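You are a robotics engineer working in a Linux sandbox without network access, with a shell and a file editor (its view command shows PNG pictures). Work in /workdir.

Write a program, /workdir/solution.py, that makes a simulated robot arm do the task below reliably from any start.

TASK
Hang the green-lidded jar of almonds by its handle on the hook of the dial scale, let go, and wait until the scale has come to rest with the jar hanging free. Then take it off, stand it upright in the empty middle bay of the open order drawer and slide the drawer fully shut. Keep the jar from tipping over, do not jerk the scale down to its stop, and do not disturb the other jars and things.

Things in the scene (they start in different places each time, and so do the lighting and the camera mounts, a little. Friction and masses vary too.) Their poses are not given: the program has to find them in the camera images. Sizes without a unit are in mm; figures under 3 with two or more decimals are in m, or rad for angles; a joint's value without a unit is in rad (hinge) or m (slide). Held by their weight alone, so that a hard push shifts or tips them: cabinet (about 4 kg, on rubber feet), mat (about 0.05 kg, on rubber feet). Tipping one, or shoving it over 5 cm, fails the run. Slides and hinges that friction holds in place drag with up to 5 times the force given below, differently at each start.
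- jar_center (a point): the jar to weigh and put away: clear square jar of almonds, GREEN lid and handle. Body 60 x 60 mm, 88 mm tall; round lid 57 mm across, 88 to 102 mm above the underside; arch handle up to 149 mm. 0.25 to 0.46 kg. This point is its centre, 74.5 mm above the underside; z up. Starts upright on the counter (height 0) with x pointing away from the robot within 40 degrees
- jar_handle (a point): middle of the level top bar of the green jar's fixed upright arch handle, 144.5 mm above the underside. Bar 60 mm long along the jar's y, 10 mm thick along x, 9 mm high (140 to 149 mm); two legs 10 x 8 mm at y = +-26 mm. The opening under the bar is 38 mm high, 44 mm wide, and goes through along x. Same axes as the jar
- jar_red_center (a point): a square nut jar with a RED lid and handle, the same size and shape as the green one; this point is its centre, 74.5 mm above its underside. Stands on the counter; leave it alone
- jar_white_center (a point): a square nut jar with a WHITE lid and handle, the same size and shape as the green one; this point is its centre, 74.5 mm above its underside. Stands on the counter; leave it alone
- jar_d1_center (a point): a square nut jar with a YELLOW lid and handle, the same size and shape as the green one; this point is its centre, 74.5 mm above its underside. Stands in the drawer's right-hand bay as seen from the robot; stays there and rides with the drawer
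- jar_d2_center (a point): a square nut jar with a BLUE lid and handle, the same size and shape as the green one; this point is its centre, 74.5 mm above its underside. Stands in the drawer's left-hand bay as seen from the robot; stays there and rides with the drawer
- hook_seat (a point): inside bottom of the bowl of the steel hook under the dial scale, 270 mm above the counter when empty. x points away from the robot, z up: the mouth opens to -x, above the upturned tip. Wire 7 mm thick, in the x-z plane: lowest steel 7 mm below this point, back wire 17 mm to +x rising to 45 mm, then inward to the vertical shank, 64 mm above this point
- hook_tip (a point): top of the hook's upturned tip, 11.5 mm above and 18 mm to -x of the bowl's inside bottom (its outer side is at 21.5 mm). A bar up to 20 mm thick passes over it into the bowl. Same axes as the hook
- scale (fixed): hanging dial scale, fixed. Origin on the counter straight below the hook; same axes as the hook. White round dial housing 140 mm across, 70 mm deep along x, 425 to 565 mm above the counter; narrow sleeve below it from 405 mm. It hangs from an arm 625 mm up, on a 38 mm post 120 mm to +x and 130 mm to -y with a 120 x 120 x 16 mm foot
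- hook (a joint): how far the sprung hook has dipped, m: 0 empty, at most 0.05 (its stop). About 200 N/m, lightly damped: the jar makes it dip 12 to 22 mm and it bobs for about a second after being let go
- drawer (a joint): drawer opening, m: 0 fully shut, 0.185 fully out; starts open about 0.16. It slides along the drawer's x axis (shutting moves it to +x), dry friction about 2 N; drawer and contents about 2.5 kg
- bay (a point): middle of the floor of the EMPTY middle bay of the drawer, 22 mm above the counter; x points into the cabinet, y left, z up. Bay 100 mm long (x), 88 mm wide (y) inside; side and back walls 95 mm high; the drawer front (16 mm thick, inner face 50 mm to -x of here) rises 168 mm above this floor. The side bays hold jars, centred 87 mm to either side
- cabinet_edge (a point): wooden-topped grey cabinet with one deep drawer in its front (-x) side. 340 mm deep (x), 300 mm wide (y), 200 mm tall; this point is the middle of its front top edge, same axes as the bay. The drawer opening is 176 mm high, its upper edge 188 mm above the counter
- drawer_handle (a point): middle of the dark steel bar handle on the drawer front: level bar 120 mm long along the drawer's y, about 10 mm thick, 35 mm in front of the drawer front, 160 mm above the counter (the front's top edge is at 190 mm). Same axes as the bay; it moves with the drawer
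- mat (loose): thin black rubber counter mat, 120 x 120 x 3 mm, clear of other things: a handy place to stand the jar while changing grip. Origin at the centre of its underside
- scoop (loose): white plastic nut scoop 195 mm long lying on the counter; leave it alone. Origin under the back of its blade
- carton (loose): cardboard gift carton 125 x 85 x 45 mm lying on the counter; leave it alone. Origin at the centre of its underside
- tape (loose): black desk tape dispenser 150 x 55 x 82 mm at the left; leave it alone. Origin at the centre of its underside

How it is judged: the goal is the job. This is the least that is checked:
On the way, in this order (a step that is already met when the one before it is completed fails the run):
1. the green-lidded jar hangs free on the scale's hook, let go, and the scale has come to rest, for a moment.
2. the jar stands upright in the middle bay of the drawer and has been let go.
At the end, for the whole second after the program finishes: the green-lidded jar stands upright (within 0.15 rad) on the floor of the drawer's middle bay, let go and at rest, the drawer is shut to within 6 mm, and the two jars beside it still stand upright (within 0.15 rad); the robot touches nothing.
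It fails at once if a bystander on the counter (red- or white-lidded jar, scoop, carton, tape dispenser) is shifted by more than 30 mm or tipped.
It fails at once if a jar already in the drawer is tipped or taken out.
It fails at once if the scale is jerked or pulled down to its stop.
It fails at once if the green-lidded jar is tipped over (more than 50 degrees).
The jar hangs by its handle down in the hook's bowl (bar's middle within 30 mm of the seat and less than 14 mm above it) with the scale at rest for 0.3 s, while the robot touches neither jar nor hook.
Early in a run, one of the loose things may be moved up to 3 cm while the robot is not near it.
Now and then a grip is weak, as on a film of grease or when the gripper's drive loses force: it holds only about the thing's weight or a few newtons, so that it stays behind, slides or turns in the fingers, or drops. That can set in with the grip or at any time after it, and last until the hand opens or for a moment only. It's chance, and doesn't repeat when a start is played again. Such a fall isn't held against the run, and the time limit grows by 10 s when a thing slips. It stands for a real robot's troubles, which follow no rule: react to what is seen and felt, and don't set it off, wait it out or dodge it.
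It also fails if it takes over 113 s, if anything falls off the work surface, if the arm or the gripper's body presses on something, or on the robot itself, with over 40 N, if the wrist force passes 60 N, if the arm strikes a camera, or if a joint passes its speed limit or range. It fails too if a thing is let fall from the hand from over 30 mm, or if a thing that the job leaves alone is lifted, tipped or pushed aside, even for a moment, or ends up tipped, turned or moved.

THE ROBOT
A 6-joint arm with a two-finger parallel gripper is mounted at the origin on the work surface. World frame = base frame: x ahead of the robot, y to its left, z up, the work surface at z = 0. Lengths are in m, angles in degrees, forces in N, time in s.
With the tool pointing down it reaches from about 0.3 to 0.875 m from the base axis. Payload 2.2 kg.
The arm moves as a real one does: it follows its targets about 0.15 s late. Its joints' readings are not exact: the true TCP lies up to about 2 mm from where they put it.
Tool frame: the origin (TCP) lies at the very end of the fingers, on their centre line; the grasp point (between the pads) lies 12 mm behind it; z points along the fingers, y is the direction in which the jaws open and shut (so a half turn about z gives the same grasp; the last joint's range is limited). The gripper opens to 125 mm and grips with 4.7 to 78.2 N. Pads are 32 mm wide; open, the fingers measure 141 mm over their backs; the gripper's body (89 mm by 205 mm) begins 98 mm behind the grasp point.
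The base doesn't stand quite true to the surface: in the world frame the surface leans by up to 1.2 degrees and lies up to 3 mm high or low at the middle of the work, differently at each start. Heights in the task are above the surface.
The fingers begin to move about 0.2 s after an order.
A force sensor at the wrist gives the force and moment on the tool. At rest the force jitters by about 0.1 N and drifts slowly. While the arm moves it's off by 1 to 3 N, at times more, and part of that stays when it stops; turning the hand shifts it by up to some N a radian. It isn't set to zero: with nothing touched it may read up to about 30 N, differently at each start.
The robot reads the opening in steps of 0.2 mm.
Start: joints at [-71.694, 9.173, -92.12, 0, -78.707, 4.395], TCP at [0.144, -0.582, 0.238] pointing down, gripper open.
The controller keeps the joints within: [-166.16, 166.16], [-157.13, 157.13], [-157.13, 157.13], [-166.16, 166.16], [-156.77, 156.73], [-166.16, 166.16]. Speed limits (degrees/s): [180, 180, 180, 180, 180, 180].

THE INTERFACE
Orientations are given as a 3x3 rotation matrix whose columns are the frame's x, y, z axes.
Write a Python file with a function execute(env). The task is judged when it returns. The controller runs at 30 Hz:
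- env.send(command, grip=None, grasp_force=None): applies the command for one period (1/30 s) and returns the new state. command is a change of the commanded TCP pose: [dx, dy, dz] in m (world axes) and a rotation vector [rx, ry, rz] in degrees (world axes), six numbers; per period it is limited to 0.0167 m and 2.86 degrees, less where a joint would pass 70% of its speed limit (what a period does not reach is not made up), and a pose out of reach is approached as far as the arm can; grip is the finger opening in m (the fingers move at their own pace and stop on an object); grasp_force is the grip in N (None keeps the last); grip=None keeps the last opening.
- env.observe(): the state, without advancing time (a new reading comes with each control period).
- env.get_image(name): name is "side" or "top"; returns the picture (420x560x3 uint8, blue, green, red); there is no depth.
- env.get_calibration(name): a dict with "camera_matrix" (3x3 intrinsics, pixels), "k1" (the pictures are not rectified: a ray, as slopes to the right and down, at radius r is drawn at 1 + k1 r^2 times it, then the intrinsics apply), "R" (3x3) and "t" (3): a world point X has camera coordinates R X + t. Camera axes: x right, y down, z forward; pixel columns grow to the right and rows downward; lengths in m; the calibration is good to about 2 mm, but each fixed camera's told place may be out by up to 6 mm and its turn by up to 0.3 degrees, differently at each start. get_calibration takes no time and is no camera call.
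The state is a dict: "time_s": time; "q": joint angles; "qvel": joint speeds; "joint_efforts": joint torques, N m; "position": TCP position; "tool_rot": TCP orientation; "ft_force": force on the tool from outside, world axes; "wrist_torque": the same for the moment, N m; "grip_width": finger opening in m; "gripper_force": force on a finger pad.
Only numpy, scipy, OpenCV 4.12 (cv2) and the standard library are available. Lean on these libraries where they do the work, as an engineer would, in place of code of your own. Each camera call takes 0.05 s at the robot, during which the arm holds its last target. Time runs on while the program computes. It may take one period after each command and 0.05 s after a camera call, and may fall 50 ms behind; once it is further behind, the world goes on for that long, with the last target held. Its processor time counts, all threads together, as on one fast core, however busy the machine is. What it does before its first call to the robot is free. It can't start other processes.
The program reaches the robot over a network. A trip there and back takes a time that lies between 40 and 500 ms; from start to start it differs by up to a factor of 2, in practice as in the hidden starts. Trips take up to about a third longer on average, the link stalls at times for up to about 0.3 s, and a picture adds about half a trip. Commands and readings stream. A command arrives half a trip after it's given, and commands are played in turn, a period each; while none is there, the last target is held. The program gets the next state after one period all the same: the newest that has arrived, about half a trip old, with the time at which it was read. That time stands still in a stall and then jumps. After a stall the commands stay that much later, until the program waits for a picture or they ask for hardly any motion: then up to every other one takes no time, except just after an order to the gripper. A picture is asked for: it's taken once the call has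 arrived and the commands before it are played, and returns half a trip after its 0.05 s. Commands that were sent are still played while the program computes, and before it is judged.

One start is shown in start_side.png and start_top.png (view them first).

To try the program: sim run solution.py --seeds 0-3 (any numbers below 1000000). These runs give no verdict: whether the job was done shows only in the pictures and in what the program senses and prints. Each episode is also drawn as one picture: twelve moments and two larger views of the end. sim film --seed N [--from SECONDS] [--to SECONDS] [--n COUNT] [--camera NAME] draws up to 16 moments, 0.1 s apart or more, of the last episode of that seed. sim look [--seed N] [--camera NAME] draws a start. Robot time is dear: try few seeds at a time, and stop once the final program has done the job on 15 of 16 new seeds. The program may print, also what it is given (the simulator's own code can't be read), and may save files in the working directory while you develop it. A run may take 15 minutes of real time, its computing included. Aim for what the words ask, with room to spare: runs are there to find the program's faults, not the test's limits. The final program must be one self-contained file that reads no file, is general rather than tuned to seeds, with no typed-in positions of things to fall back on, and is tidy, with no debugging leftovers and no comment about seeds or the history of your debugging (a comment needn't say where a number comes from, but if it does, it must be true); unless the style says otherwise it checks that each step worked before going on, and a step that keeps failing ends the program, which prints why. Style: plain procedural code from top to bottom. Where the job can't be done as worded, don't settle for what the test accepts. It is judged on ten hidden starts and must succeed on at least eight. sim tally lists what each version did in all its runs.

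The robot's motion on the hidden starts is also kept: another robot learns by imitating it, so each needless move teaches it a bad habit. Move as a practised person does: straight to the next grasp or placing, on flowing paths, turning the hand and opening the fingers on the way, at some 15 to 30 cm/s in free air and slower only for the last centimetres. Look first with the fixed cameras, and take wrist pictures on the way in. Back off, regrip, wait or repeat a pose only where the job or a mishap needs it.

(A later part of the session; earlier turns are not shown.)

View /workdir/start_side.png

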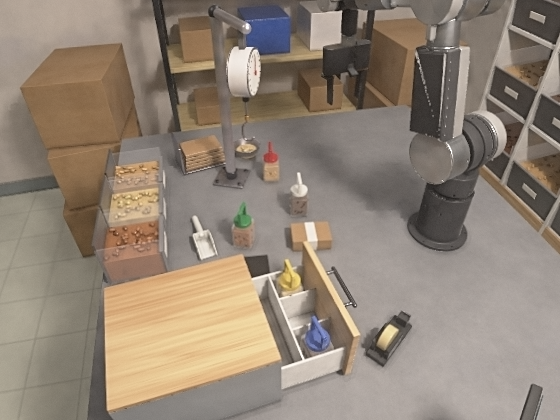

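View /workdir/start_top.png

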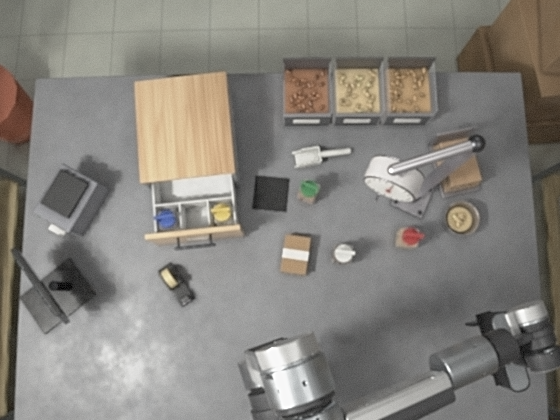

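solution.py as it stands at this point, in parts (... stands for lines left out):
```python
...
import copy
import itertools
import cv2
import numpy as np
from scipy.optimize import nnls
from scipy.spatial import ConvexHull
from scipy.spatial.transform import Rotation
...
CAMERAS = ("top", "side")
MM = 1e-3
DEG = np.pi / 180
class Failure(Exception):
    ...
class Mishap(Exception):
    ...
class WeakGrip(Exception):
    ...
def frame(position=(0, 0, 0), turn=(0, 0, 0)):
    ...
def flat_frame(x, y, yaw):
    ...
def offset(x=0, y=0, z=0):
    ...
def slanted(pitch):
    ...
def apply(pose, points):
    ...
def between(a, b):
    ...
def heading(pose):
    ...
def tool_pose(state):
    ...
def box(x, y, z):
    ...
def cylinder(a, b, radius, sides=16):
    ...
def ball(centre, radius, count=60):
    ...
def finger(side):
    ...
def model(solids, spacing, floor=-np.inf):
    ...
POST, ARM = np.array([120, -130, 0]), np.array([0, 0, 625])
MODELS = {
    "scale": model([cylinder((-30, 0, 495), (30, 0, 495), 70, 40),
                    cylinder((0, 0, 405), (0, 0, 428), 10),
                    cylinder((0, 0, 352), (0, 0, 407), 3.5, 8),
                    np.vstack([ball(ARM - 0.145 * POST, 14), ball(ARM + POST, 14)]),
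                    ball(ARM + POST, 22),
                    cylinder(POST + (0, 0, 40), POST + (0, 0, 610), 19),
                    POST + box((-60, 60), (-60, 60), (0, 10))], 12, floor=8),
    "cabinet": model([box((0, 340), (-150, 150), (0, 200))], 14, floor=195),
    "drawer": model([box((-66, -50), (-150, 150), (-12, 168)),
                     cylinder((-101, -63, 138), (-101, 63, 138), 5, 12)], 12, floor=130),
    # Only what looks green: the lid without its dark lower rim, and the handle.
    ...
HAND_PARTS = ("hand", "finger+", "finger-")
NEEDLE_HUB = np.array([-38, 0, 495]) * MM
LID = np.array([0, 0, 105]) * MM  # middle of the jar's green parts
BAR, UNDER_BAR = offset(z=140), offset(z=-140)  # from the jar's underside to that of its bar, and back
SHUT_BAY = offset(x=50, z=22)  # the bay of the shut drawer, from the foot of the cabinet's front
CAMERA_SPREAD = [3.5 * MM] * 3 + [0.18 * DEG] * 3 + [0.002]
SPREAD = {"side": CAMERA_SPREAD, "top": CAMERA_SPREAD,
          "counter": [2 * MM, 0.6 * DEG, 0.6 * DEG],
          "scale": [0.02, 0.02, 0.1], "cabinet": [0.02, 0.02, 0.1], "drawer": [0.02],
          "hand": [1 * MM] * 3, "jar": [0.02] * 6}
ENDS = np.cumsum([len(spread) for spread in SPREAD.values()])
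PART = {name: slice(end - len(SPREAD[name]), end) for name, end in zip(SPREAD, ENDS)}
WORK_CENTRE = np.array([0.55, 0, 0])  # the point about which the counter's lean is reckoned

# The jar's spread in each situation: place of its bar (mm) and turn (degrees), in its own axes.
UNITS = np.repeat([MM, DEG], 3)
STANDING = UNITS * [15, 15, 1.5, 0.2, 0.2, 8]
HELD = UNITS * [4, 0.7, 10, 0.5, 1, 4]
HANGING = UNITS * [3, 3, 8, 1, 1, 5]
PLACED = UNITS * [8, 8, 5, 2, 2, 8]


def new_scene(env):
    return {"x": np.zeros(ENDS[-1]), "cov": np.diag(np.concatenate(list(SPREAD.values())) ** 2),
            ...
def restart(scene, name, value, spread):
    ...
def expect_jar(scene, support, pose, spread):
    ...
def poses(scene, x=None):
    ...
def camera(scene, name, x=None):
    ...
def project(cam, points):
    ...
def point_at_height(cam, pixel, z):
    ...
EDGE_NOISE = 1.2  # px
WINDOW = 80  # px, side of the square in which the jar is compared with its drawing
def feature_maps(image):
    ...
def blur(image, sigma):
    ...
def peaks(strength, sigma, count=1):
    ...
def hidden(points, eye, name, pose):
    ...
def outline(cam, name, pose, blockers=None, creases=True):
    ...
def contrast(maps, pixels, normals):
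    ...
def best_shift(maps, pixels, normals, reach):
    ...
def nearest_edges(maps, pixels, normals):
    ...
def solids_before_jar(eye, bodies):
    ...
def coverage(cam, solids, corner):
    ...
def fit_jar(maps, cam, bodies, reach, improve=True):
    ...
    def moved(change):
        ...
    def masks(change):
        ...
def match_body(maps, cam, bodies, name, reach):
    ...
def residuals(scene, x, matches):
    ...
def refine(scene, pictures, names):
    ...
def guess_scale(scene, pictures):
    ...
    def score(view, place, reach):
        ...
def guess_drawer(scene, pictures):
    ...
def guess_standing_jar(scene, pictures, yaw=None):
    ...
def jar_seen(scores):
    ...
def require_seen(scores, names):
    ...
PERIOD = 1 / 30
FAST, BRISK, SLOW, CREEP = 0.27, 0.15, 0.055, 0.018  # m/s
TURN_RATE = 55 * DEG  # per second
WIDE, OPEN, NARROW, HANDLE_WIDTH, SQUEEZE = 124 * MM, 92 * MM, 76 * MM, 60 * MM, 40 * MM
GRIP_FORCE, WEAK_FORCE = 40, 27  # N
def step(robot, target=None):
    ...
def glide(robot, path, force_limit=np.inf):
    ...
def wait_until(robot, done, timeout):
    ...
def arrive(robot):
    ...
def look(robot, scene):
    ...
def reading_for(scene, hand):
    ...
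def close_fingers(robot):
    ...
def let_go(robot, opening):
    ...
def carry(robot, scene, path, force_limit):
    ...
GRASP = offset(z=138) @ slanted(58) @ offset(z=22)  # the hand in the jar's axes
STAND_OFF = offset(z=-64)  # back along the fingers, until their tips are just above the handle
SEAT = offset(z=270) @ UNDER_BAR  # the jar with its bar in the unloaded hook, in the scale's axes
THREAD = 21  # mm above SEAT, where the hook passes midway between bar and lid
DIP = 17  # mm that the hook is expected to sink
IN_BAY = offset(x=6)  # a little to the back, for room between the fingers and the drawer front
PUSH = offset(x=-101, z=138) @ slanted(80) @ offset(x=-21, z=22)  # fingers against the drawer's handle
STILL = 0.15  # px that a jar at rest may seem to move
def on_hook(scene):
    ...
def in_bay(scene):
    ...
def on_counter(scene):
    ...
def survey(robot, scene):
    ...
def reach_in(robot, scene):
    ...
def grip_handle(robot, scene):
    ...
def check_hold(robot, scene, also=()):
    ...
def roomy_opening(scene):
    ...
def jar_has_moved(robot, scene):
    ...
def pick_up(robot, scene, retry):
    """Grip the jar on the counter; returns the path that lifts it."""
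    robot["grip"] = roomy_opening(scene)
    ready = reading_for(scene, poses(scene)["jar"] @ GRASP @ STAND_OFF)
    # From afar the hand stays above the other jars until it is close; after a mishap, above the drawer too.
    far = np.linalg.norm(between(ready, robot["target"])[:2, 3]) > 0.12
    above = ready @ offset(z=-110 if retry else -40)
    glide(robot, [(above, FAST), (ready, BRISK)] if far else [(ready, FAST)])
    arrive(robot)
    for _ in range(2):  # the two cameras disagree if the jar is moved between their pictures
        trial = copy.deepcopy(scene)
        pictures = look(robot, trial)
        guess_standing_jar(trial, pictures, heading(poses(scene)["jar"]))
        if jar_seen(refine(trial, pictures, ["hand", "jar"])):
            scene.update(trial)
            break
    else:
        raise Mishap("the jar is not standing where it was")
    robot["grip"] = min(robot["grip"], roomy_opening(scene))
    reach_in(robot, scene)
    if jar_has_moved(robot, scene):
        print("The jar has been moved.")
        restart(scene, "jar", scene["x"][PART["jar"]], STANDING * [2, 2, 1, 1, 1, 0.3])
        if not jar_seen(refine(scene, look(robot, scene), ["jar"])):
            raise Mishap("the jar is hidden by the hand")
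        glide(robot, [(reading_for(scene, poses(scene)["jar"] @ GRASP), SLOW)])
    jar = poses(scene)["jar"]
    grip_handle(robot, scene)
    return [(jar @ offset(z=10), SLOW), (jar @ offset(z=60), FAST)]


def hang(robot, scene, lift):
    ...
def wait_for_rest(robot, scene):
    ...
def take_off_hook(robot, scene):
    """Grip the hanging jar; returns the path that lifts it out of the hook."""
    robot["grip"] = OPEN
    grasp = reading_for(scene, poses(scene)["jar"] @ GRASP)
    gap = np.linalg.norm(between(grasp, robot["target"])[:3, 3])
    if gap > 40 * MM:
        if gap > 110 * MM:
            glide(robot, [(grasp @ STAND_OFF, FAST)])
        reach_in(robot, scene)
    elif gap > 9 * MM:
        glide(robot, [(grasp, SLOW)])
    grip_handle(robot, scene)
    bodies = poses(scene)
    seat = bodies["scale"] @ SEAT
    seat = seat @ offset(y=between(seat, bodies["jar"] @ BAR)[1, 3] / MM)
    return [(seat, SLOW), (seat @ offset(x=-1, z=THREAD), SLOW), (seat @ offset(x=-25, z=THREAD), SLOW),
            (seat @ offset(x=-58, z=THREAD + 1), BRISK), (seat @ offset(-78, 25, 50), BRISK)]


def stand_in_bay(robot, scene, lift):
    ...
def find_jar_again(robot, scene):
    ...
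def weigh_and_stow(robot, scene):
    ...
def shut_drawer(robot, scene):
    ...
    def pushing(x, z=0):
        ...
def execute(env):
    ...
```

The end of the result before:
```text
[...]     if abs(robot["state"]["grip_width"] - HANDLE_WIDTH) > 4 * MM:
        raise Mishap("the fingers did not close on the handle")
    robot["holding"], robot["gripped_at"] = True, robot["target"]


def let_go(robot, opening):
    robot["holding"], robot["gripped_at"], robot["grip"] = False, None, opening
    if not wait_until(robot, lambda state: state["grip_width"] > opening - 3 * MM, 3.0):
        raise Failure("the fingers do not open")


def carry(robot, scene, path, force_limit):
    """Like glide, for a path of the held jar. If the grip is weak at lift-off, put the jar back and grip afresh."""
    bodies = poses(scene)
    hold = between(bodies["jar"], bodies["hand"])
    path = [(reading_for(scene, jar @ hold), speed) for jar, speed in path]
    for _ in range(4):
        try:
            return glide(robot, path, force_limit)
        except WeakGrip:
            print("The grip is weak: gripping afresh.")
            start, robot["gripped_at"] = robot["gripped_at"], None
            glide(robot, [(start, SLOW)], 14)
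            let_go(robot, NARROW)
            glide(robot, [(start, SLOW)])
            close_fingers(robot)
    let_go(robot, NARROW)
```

```bash
cd /workdir && python3 - <<'E'
s=open('solution.py').read()
s=s.replace("STANDING * [2, 2, 1, 1, 1, 0.3])","SHIFTED)")
s=s.replace("HELD = UNITS","SHIFTED = UNITS * [30, 30, 1.5, 0.2, 0.2, 2.5]\nHELD = UNITS")
s=s.replace("""        if gap > 110 * MM:
            glide(robot, [(grasp @ STAND_OFF, FAST)])
        reach_in""","""        reach_in""")
open('solution.py','w').write(s)
E
grep -n "SHIFTED" solution.py; sim run solution.py --seeds 200-203
```

```text
178:SHIFTED = UNITS * [30, 30, 1.5, 0.2, 0.2, 2.5]
756:        restart(scene, "jar", scene["x"][PART["jar"]], SHIFTED)
seed 200: ran (35.82 s, 1.47 s of it while the program computed)
  peaks (forces smoothed over 0.04 s; joint_speed as a share of its limit): {'wrist_N': 11.63, 'joint_speed': 0.25}
  printed:
    The jar hangs free and the scale is at rest.
    The jar stands in the middle bay.
    The drawer is shut.
seed 201: ran (35.22 s, 1.57 s of it while the program computed)
  peaks (forces smoothed over 0.04 s; joint_speed as a share of its limit): {'wrist_N': 10.52, 'joint_speed': 0.24}
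  printed:
    The jar hangs free and the scale is at rest.
    The jar stands in the middle bay.
    The drawer is shut.
seed 202: ran (38.87 s, 1.38 s of it while the program computed)
  peaks (forces smoothed over 0.04 s; joint_speed as a share of its limit): {'wrist_N': 8.9, 'joint_speed': 0.22}
  printed:
    The jar hangs free and the scale is at rest.
    The jar stands in the middle bay.
    The drawer is shut.
seed 203: ran (36.21 s, 1.63 s of it while the program computed)
  peaks (forces smoothed over 0.04 s; joint_speed as a share of its limit): {'wrist_N': 9.96, 'joint_speed': 0.35}
  printed:
    The jar hangs free and the scale is at rest.
    The jar stands in the middle bay.
    The drawer is shut.
seed 200 drawn, picture: /workdir/pics/film_49_200.png
seed 201 drawn, picture: /workdir/pics/film_49_201.png
seed 202 drawn, picture: /workdir/pics/film_49_202.png
seed 203 drawn, picture: /workdir/pics/film_49_203.png
4 run
```

View /workdir/pics/film_49_200.png

View /workdir/pics/film_49_201.png

View /workdir/pics/film_49_202.png

View /workdir/pics/film_49_203.png

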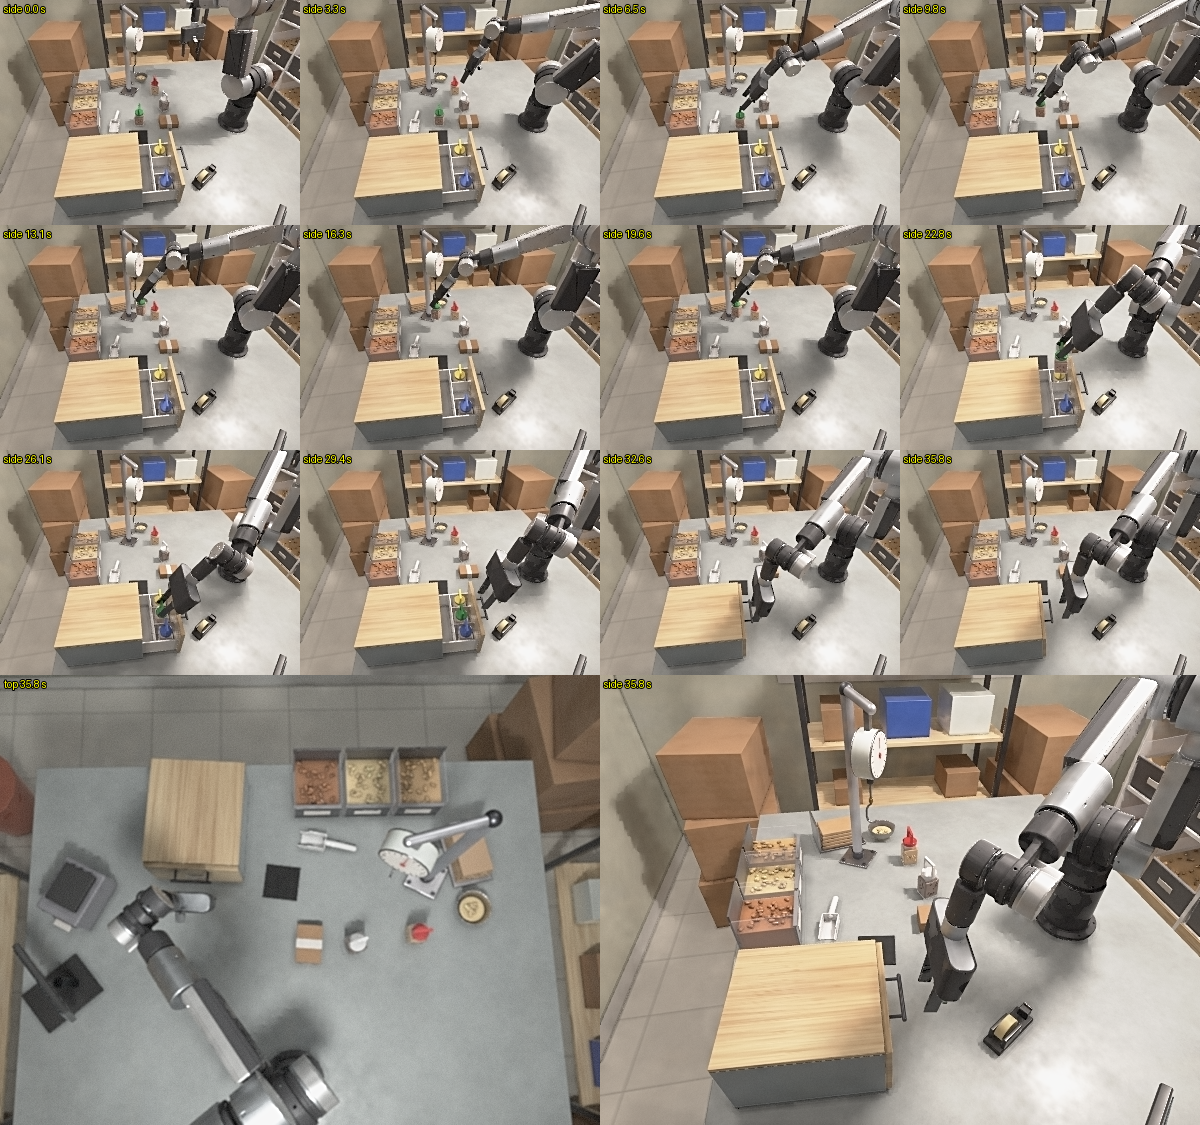

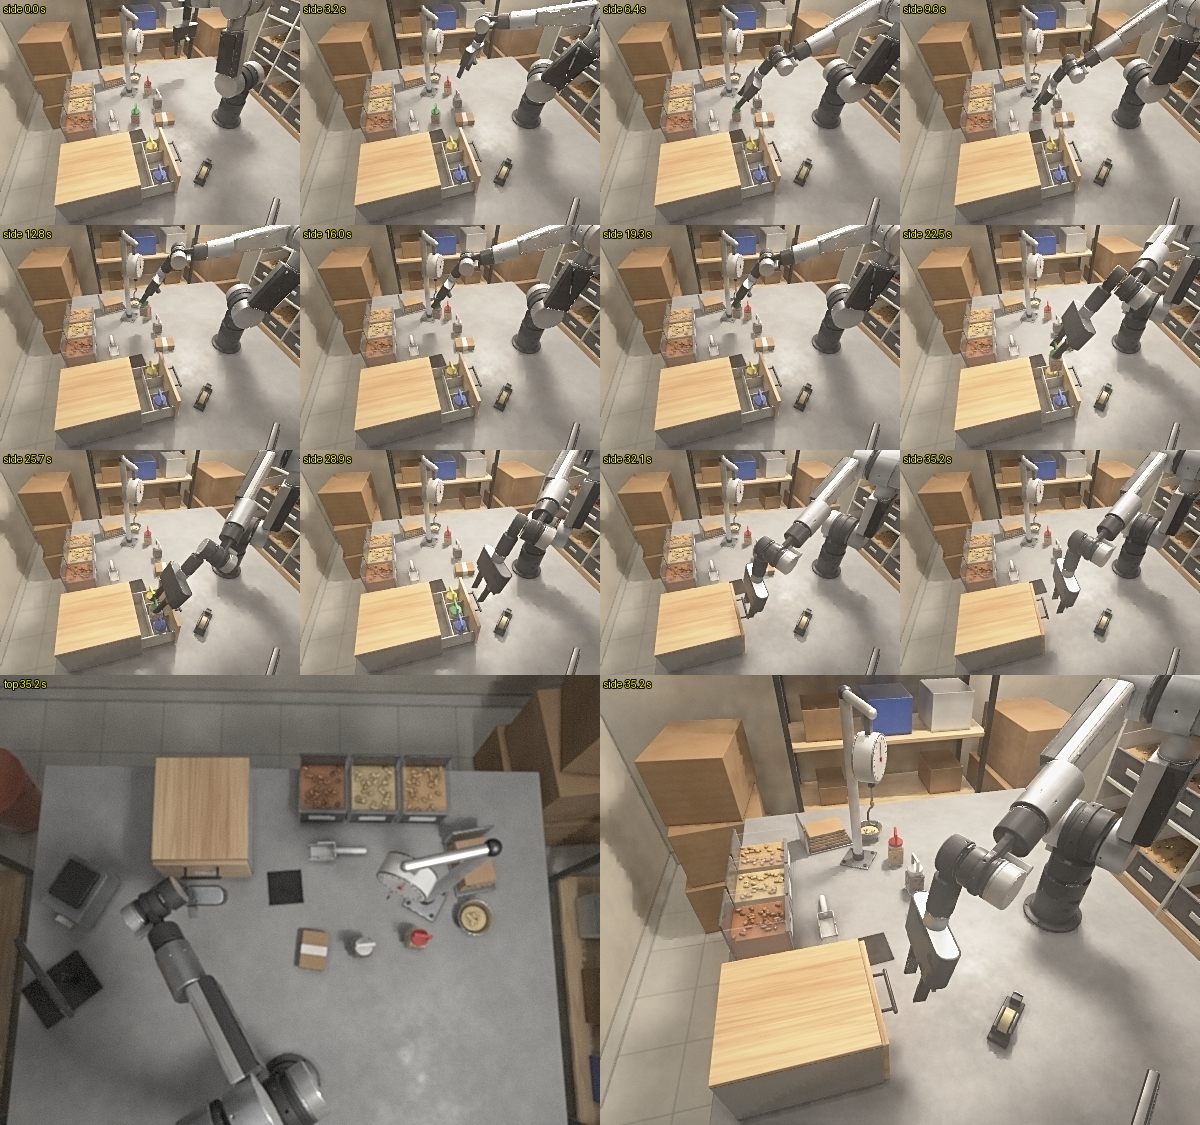

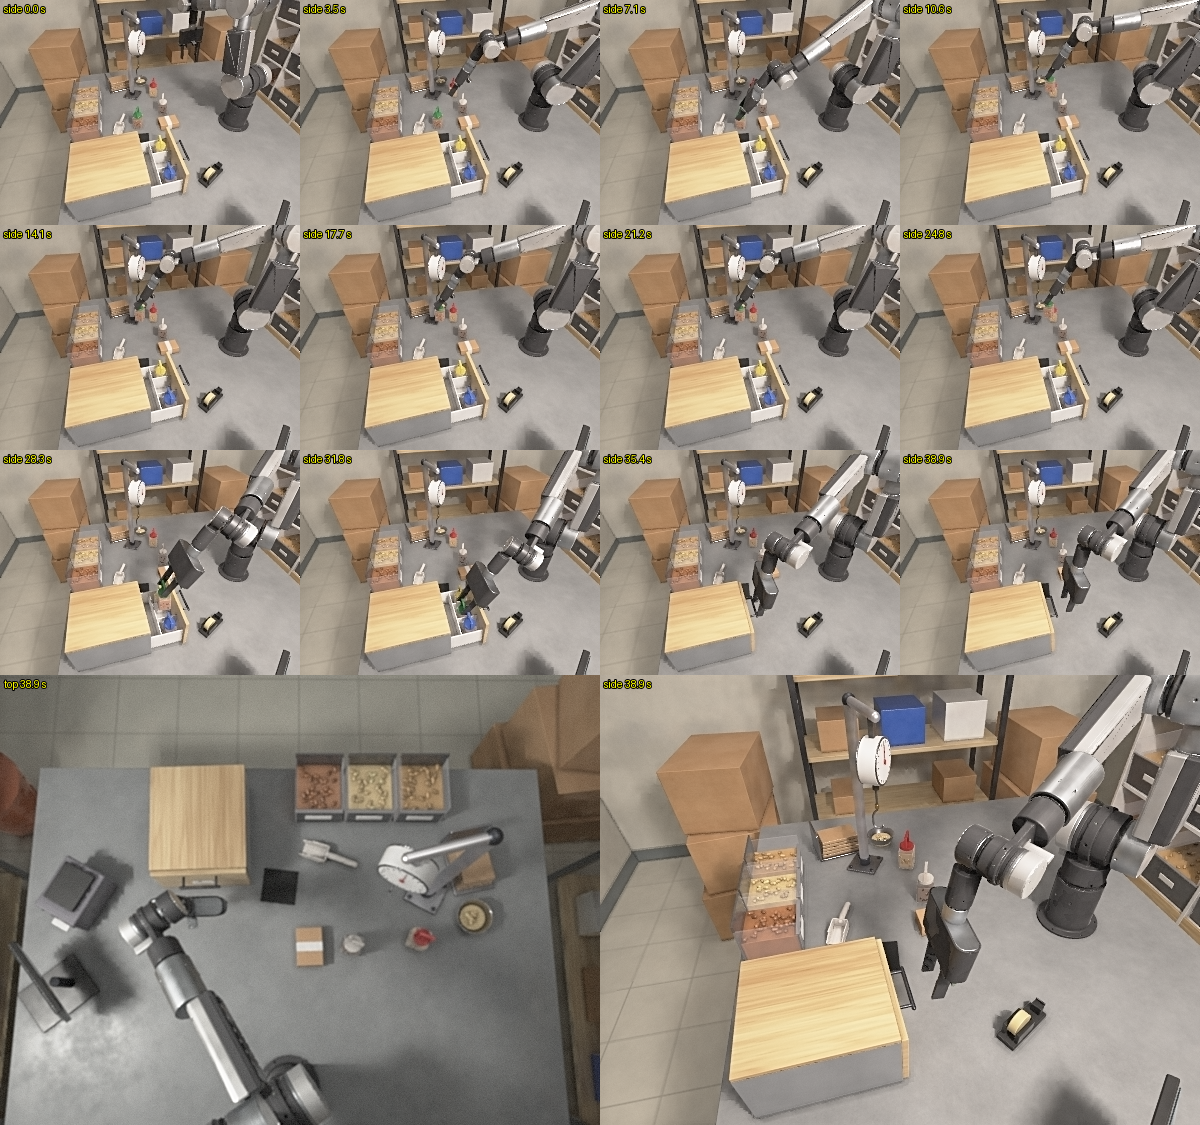

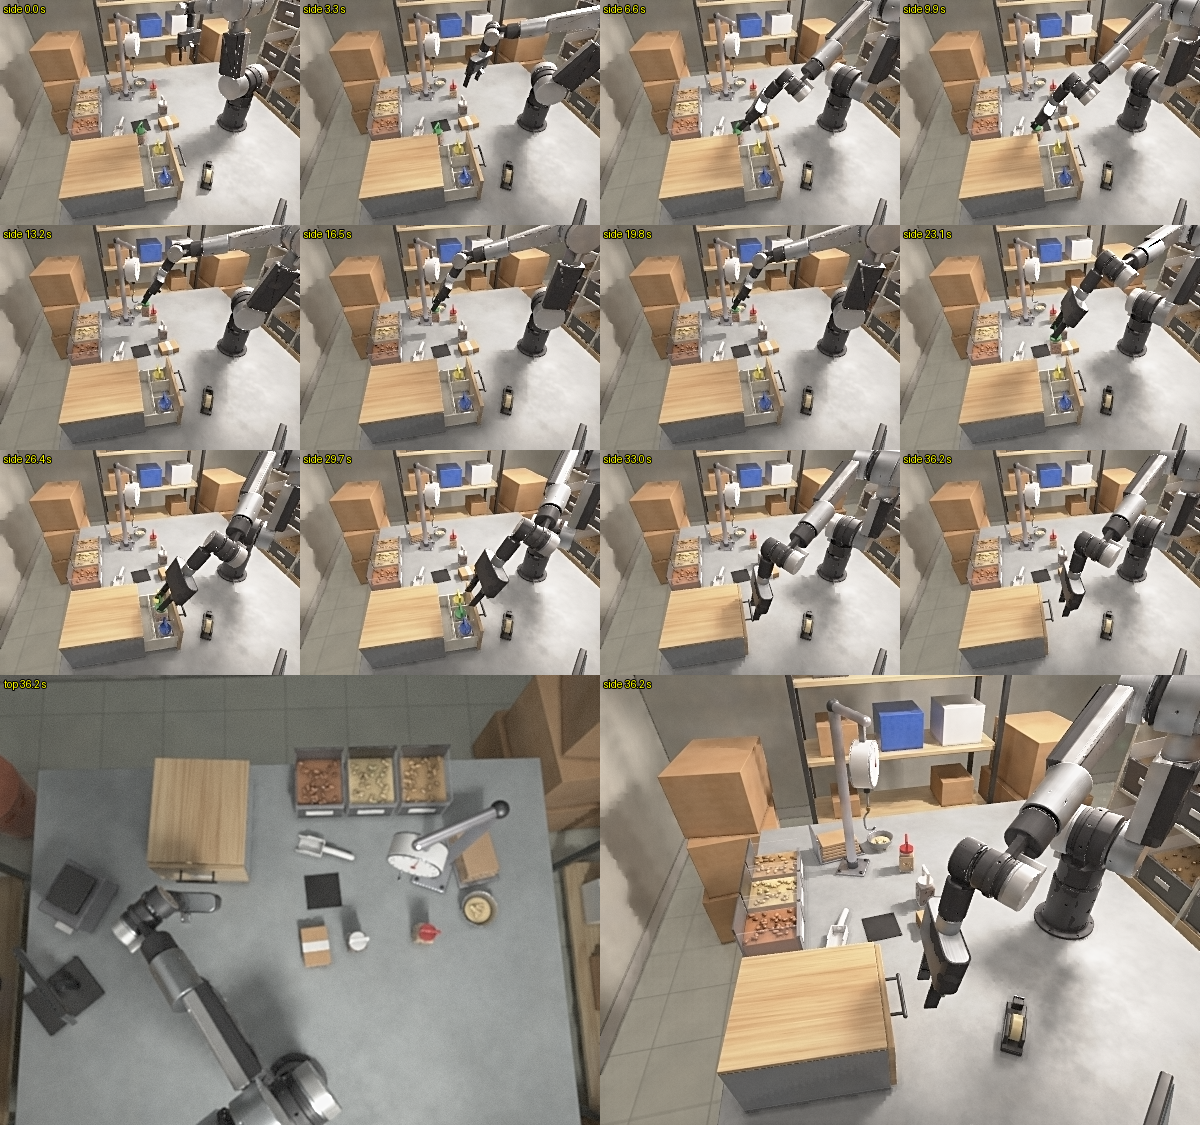

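```bash
cd /workdir && sim run solution.py --seeds 204-209
```

```text
seed 204: ran (34.33 s, 1.44 s of it while the program computed)
  peaks (forces smoothed over 0.04 s; joint_speed as a share of its limit): {'wrist_N': 13.22, 'joint_speed': 0.31}
  printed:
    The jar hangs free and the scale is at rest.
    The jar stands in the middle bay.
    The drawer is shut.
seed 205: ran (30.67 s, 1.23 s of it while the program computed)
  peaks (forces smoothed over 0.04 s; joint_speed as a share of its limit): {'wrist_N': 13.3, 'joint_speed': 0.28}
  printed:
    The jar hangs free and the scale is at rest.
    The jar stands in the middle bay.
    The drawer is shut.
seed 206: ran (30.78 s, 1.27 s of it while the program computed)
  peaks (forces smoothed over 0.04 s; joint_speed as a share of its limit): {'wrist_N': 10.55, 'joint_speed': 0.31}
  printed:
    The jar hangs free and the scale is at rest.
    The jar stands in the middle bay.
    The drawer is shut.
seed 207: ran (36.48 s, 1.4 s of it while the program computed)
  peaks (forces smoothed over 0.04 s; joint_speed as a share of its limit): {'wrist_N': 14.42, 'joint_speed': 0.23}
  printed:
    The jar hangs free and the scale is at rest.
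    The jar stands in the middle bay.
    The drawer is shut.
seed 208: ran (33.69 s, 1.1 s of it while the program computed)
  peaks (forces smoothed over 0.04 s; joint_speed as a share of its limit): {'wrist_N': 9.47, 'joint_speed': 0.3}
  printed:
    The jar hangs free and the scale is at rest.
    The jar stands in the middle bay.
    The drawer is shut.
seed 209: ran (35.1 s, 1.12 s of it while the program computed)
  peaks (forces smoothed over 0.04 s; joint_speed as a share of its limit): {'wrist_N': 14.71, 'joint_speed': 0.26}
  printed:
    The jar hangs free and the scale is at rest.
    The jar stands in the middle bay.
    The drawer is shut.
seed 204 drawn, picture: /workdir/pics/film_55_204.png
seed 205 drawn, picture: /workdir/pics/film_55_205.png
seed 206 drawn, picture: /workdir/pics/film_55_206.png
seed 207 drawn, picture: /workdir/pics/film_55_207.png
seed 208 drawn, picture: /workdir/pics/film_55_208.png
seed 209 drawn, picture: /workdir/pics/film_55_209.png
6 run
```

View /workdir/pics/film_55_204.png

View /workdir/pics/film_55_205.png

View /workdir/pics/film_55_206.png

View /workdir/pics/film_55_207.png

View /workdir/pics/film_55_208.png

View /workdir/pics/film_55_209.png

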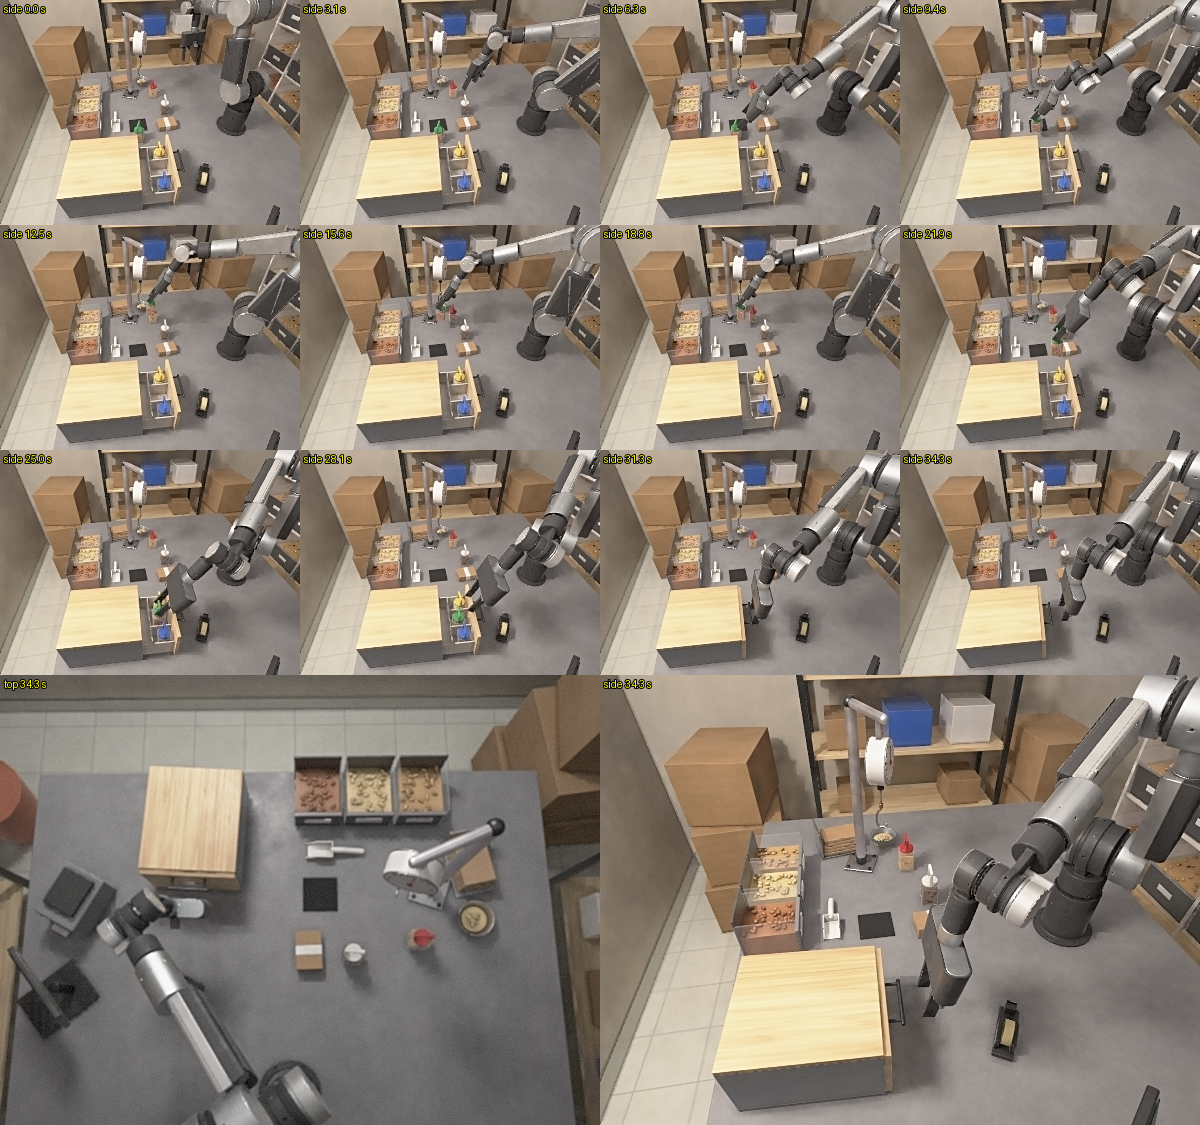

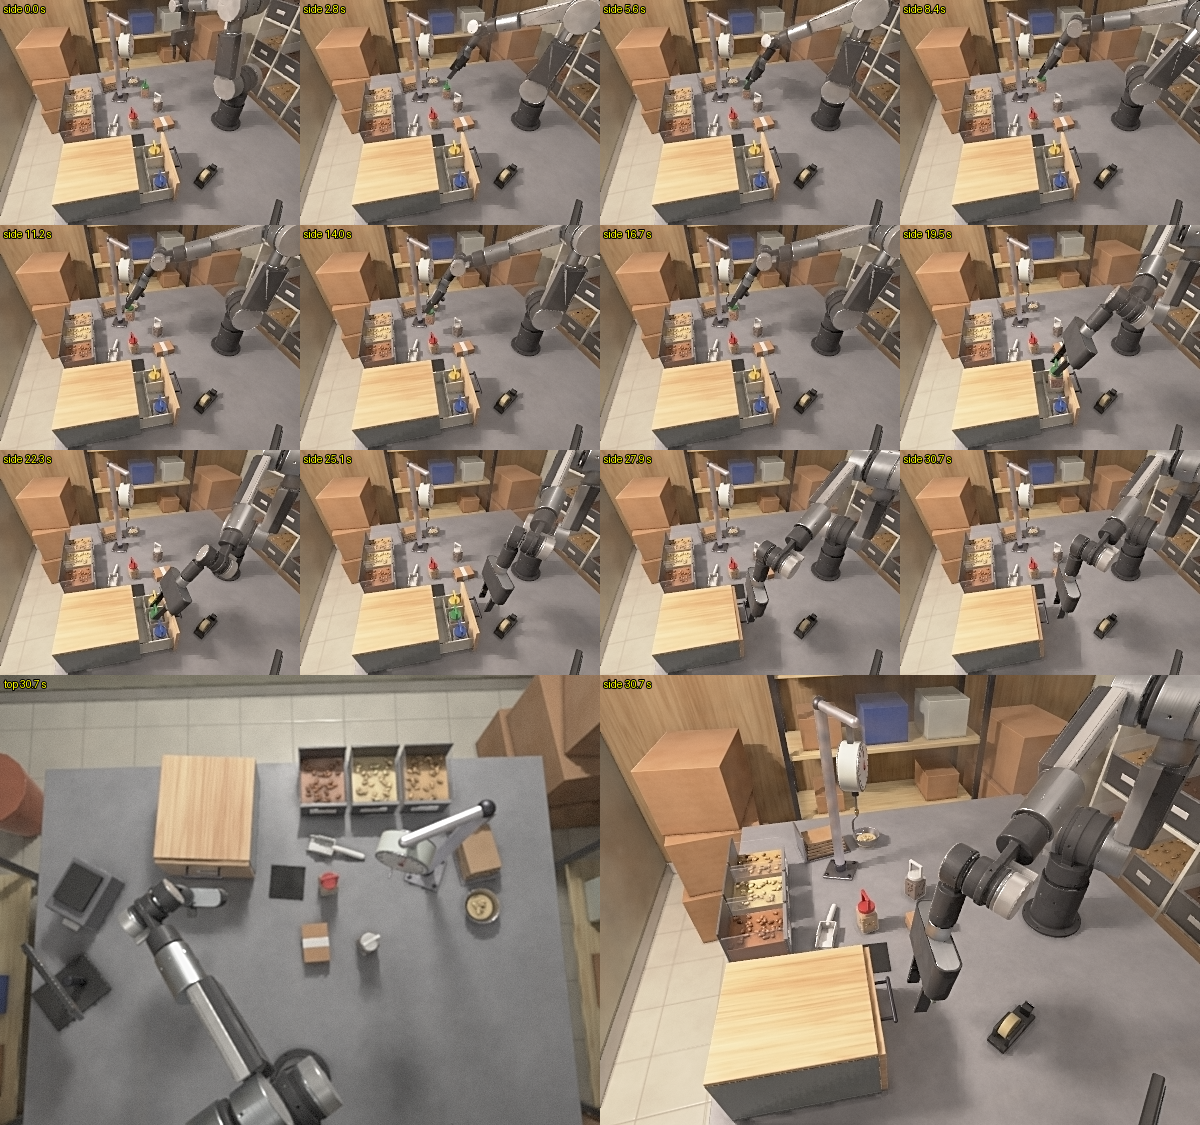

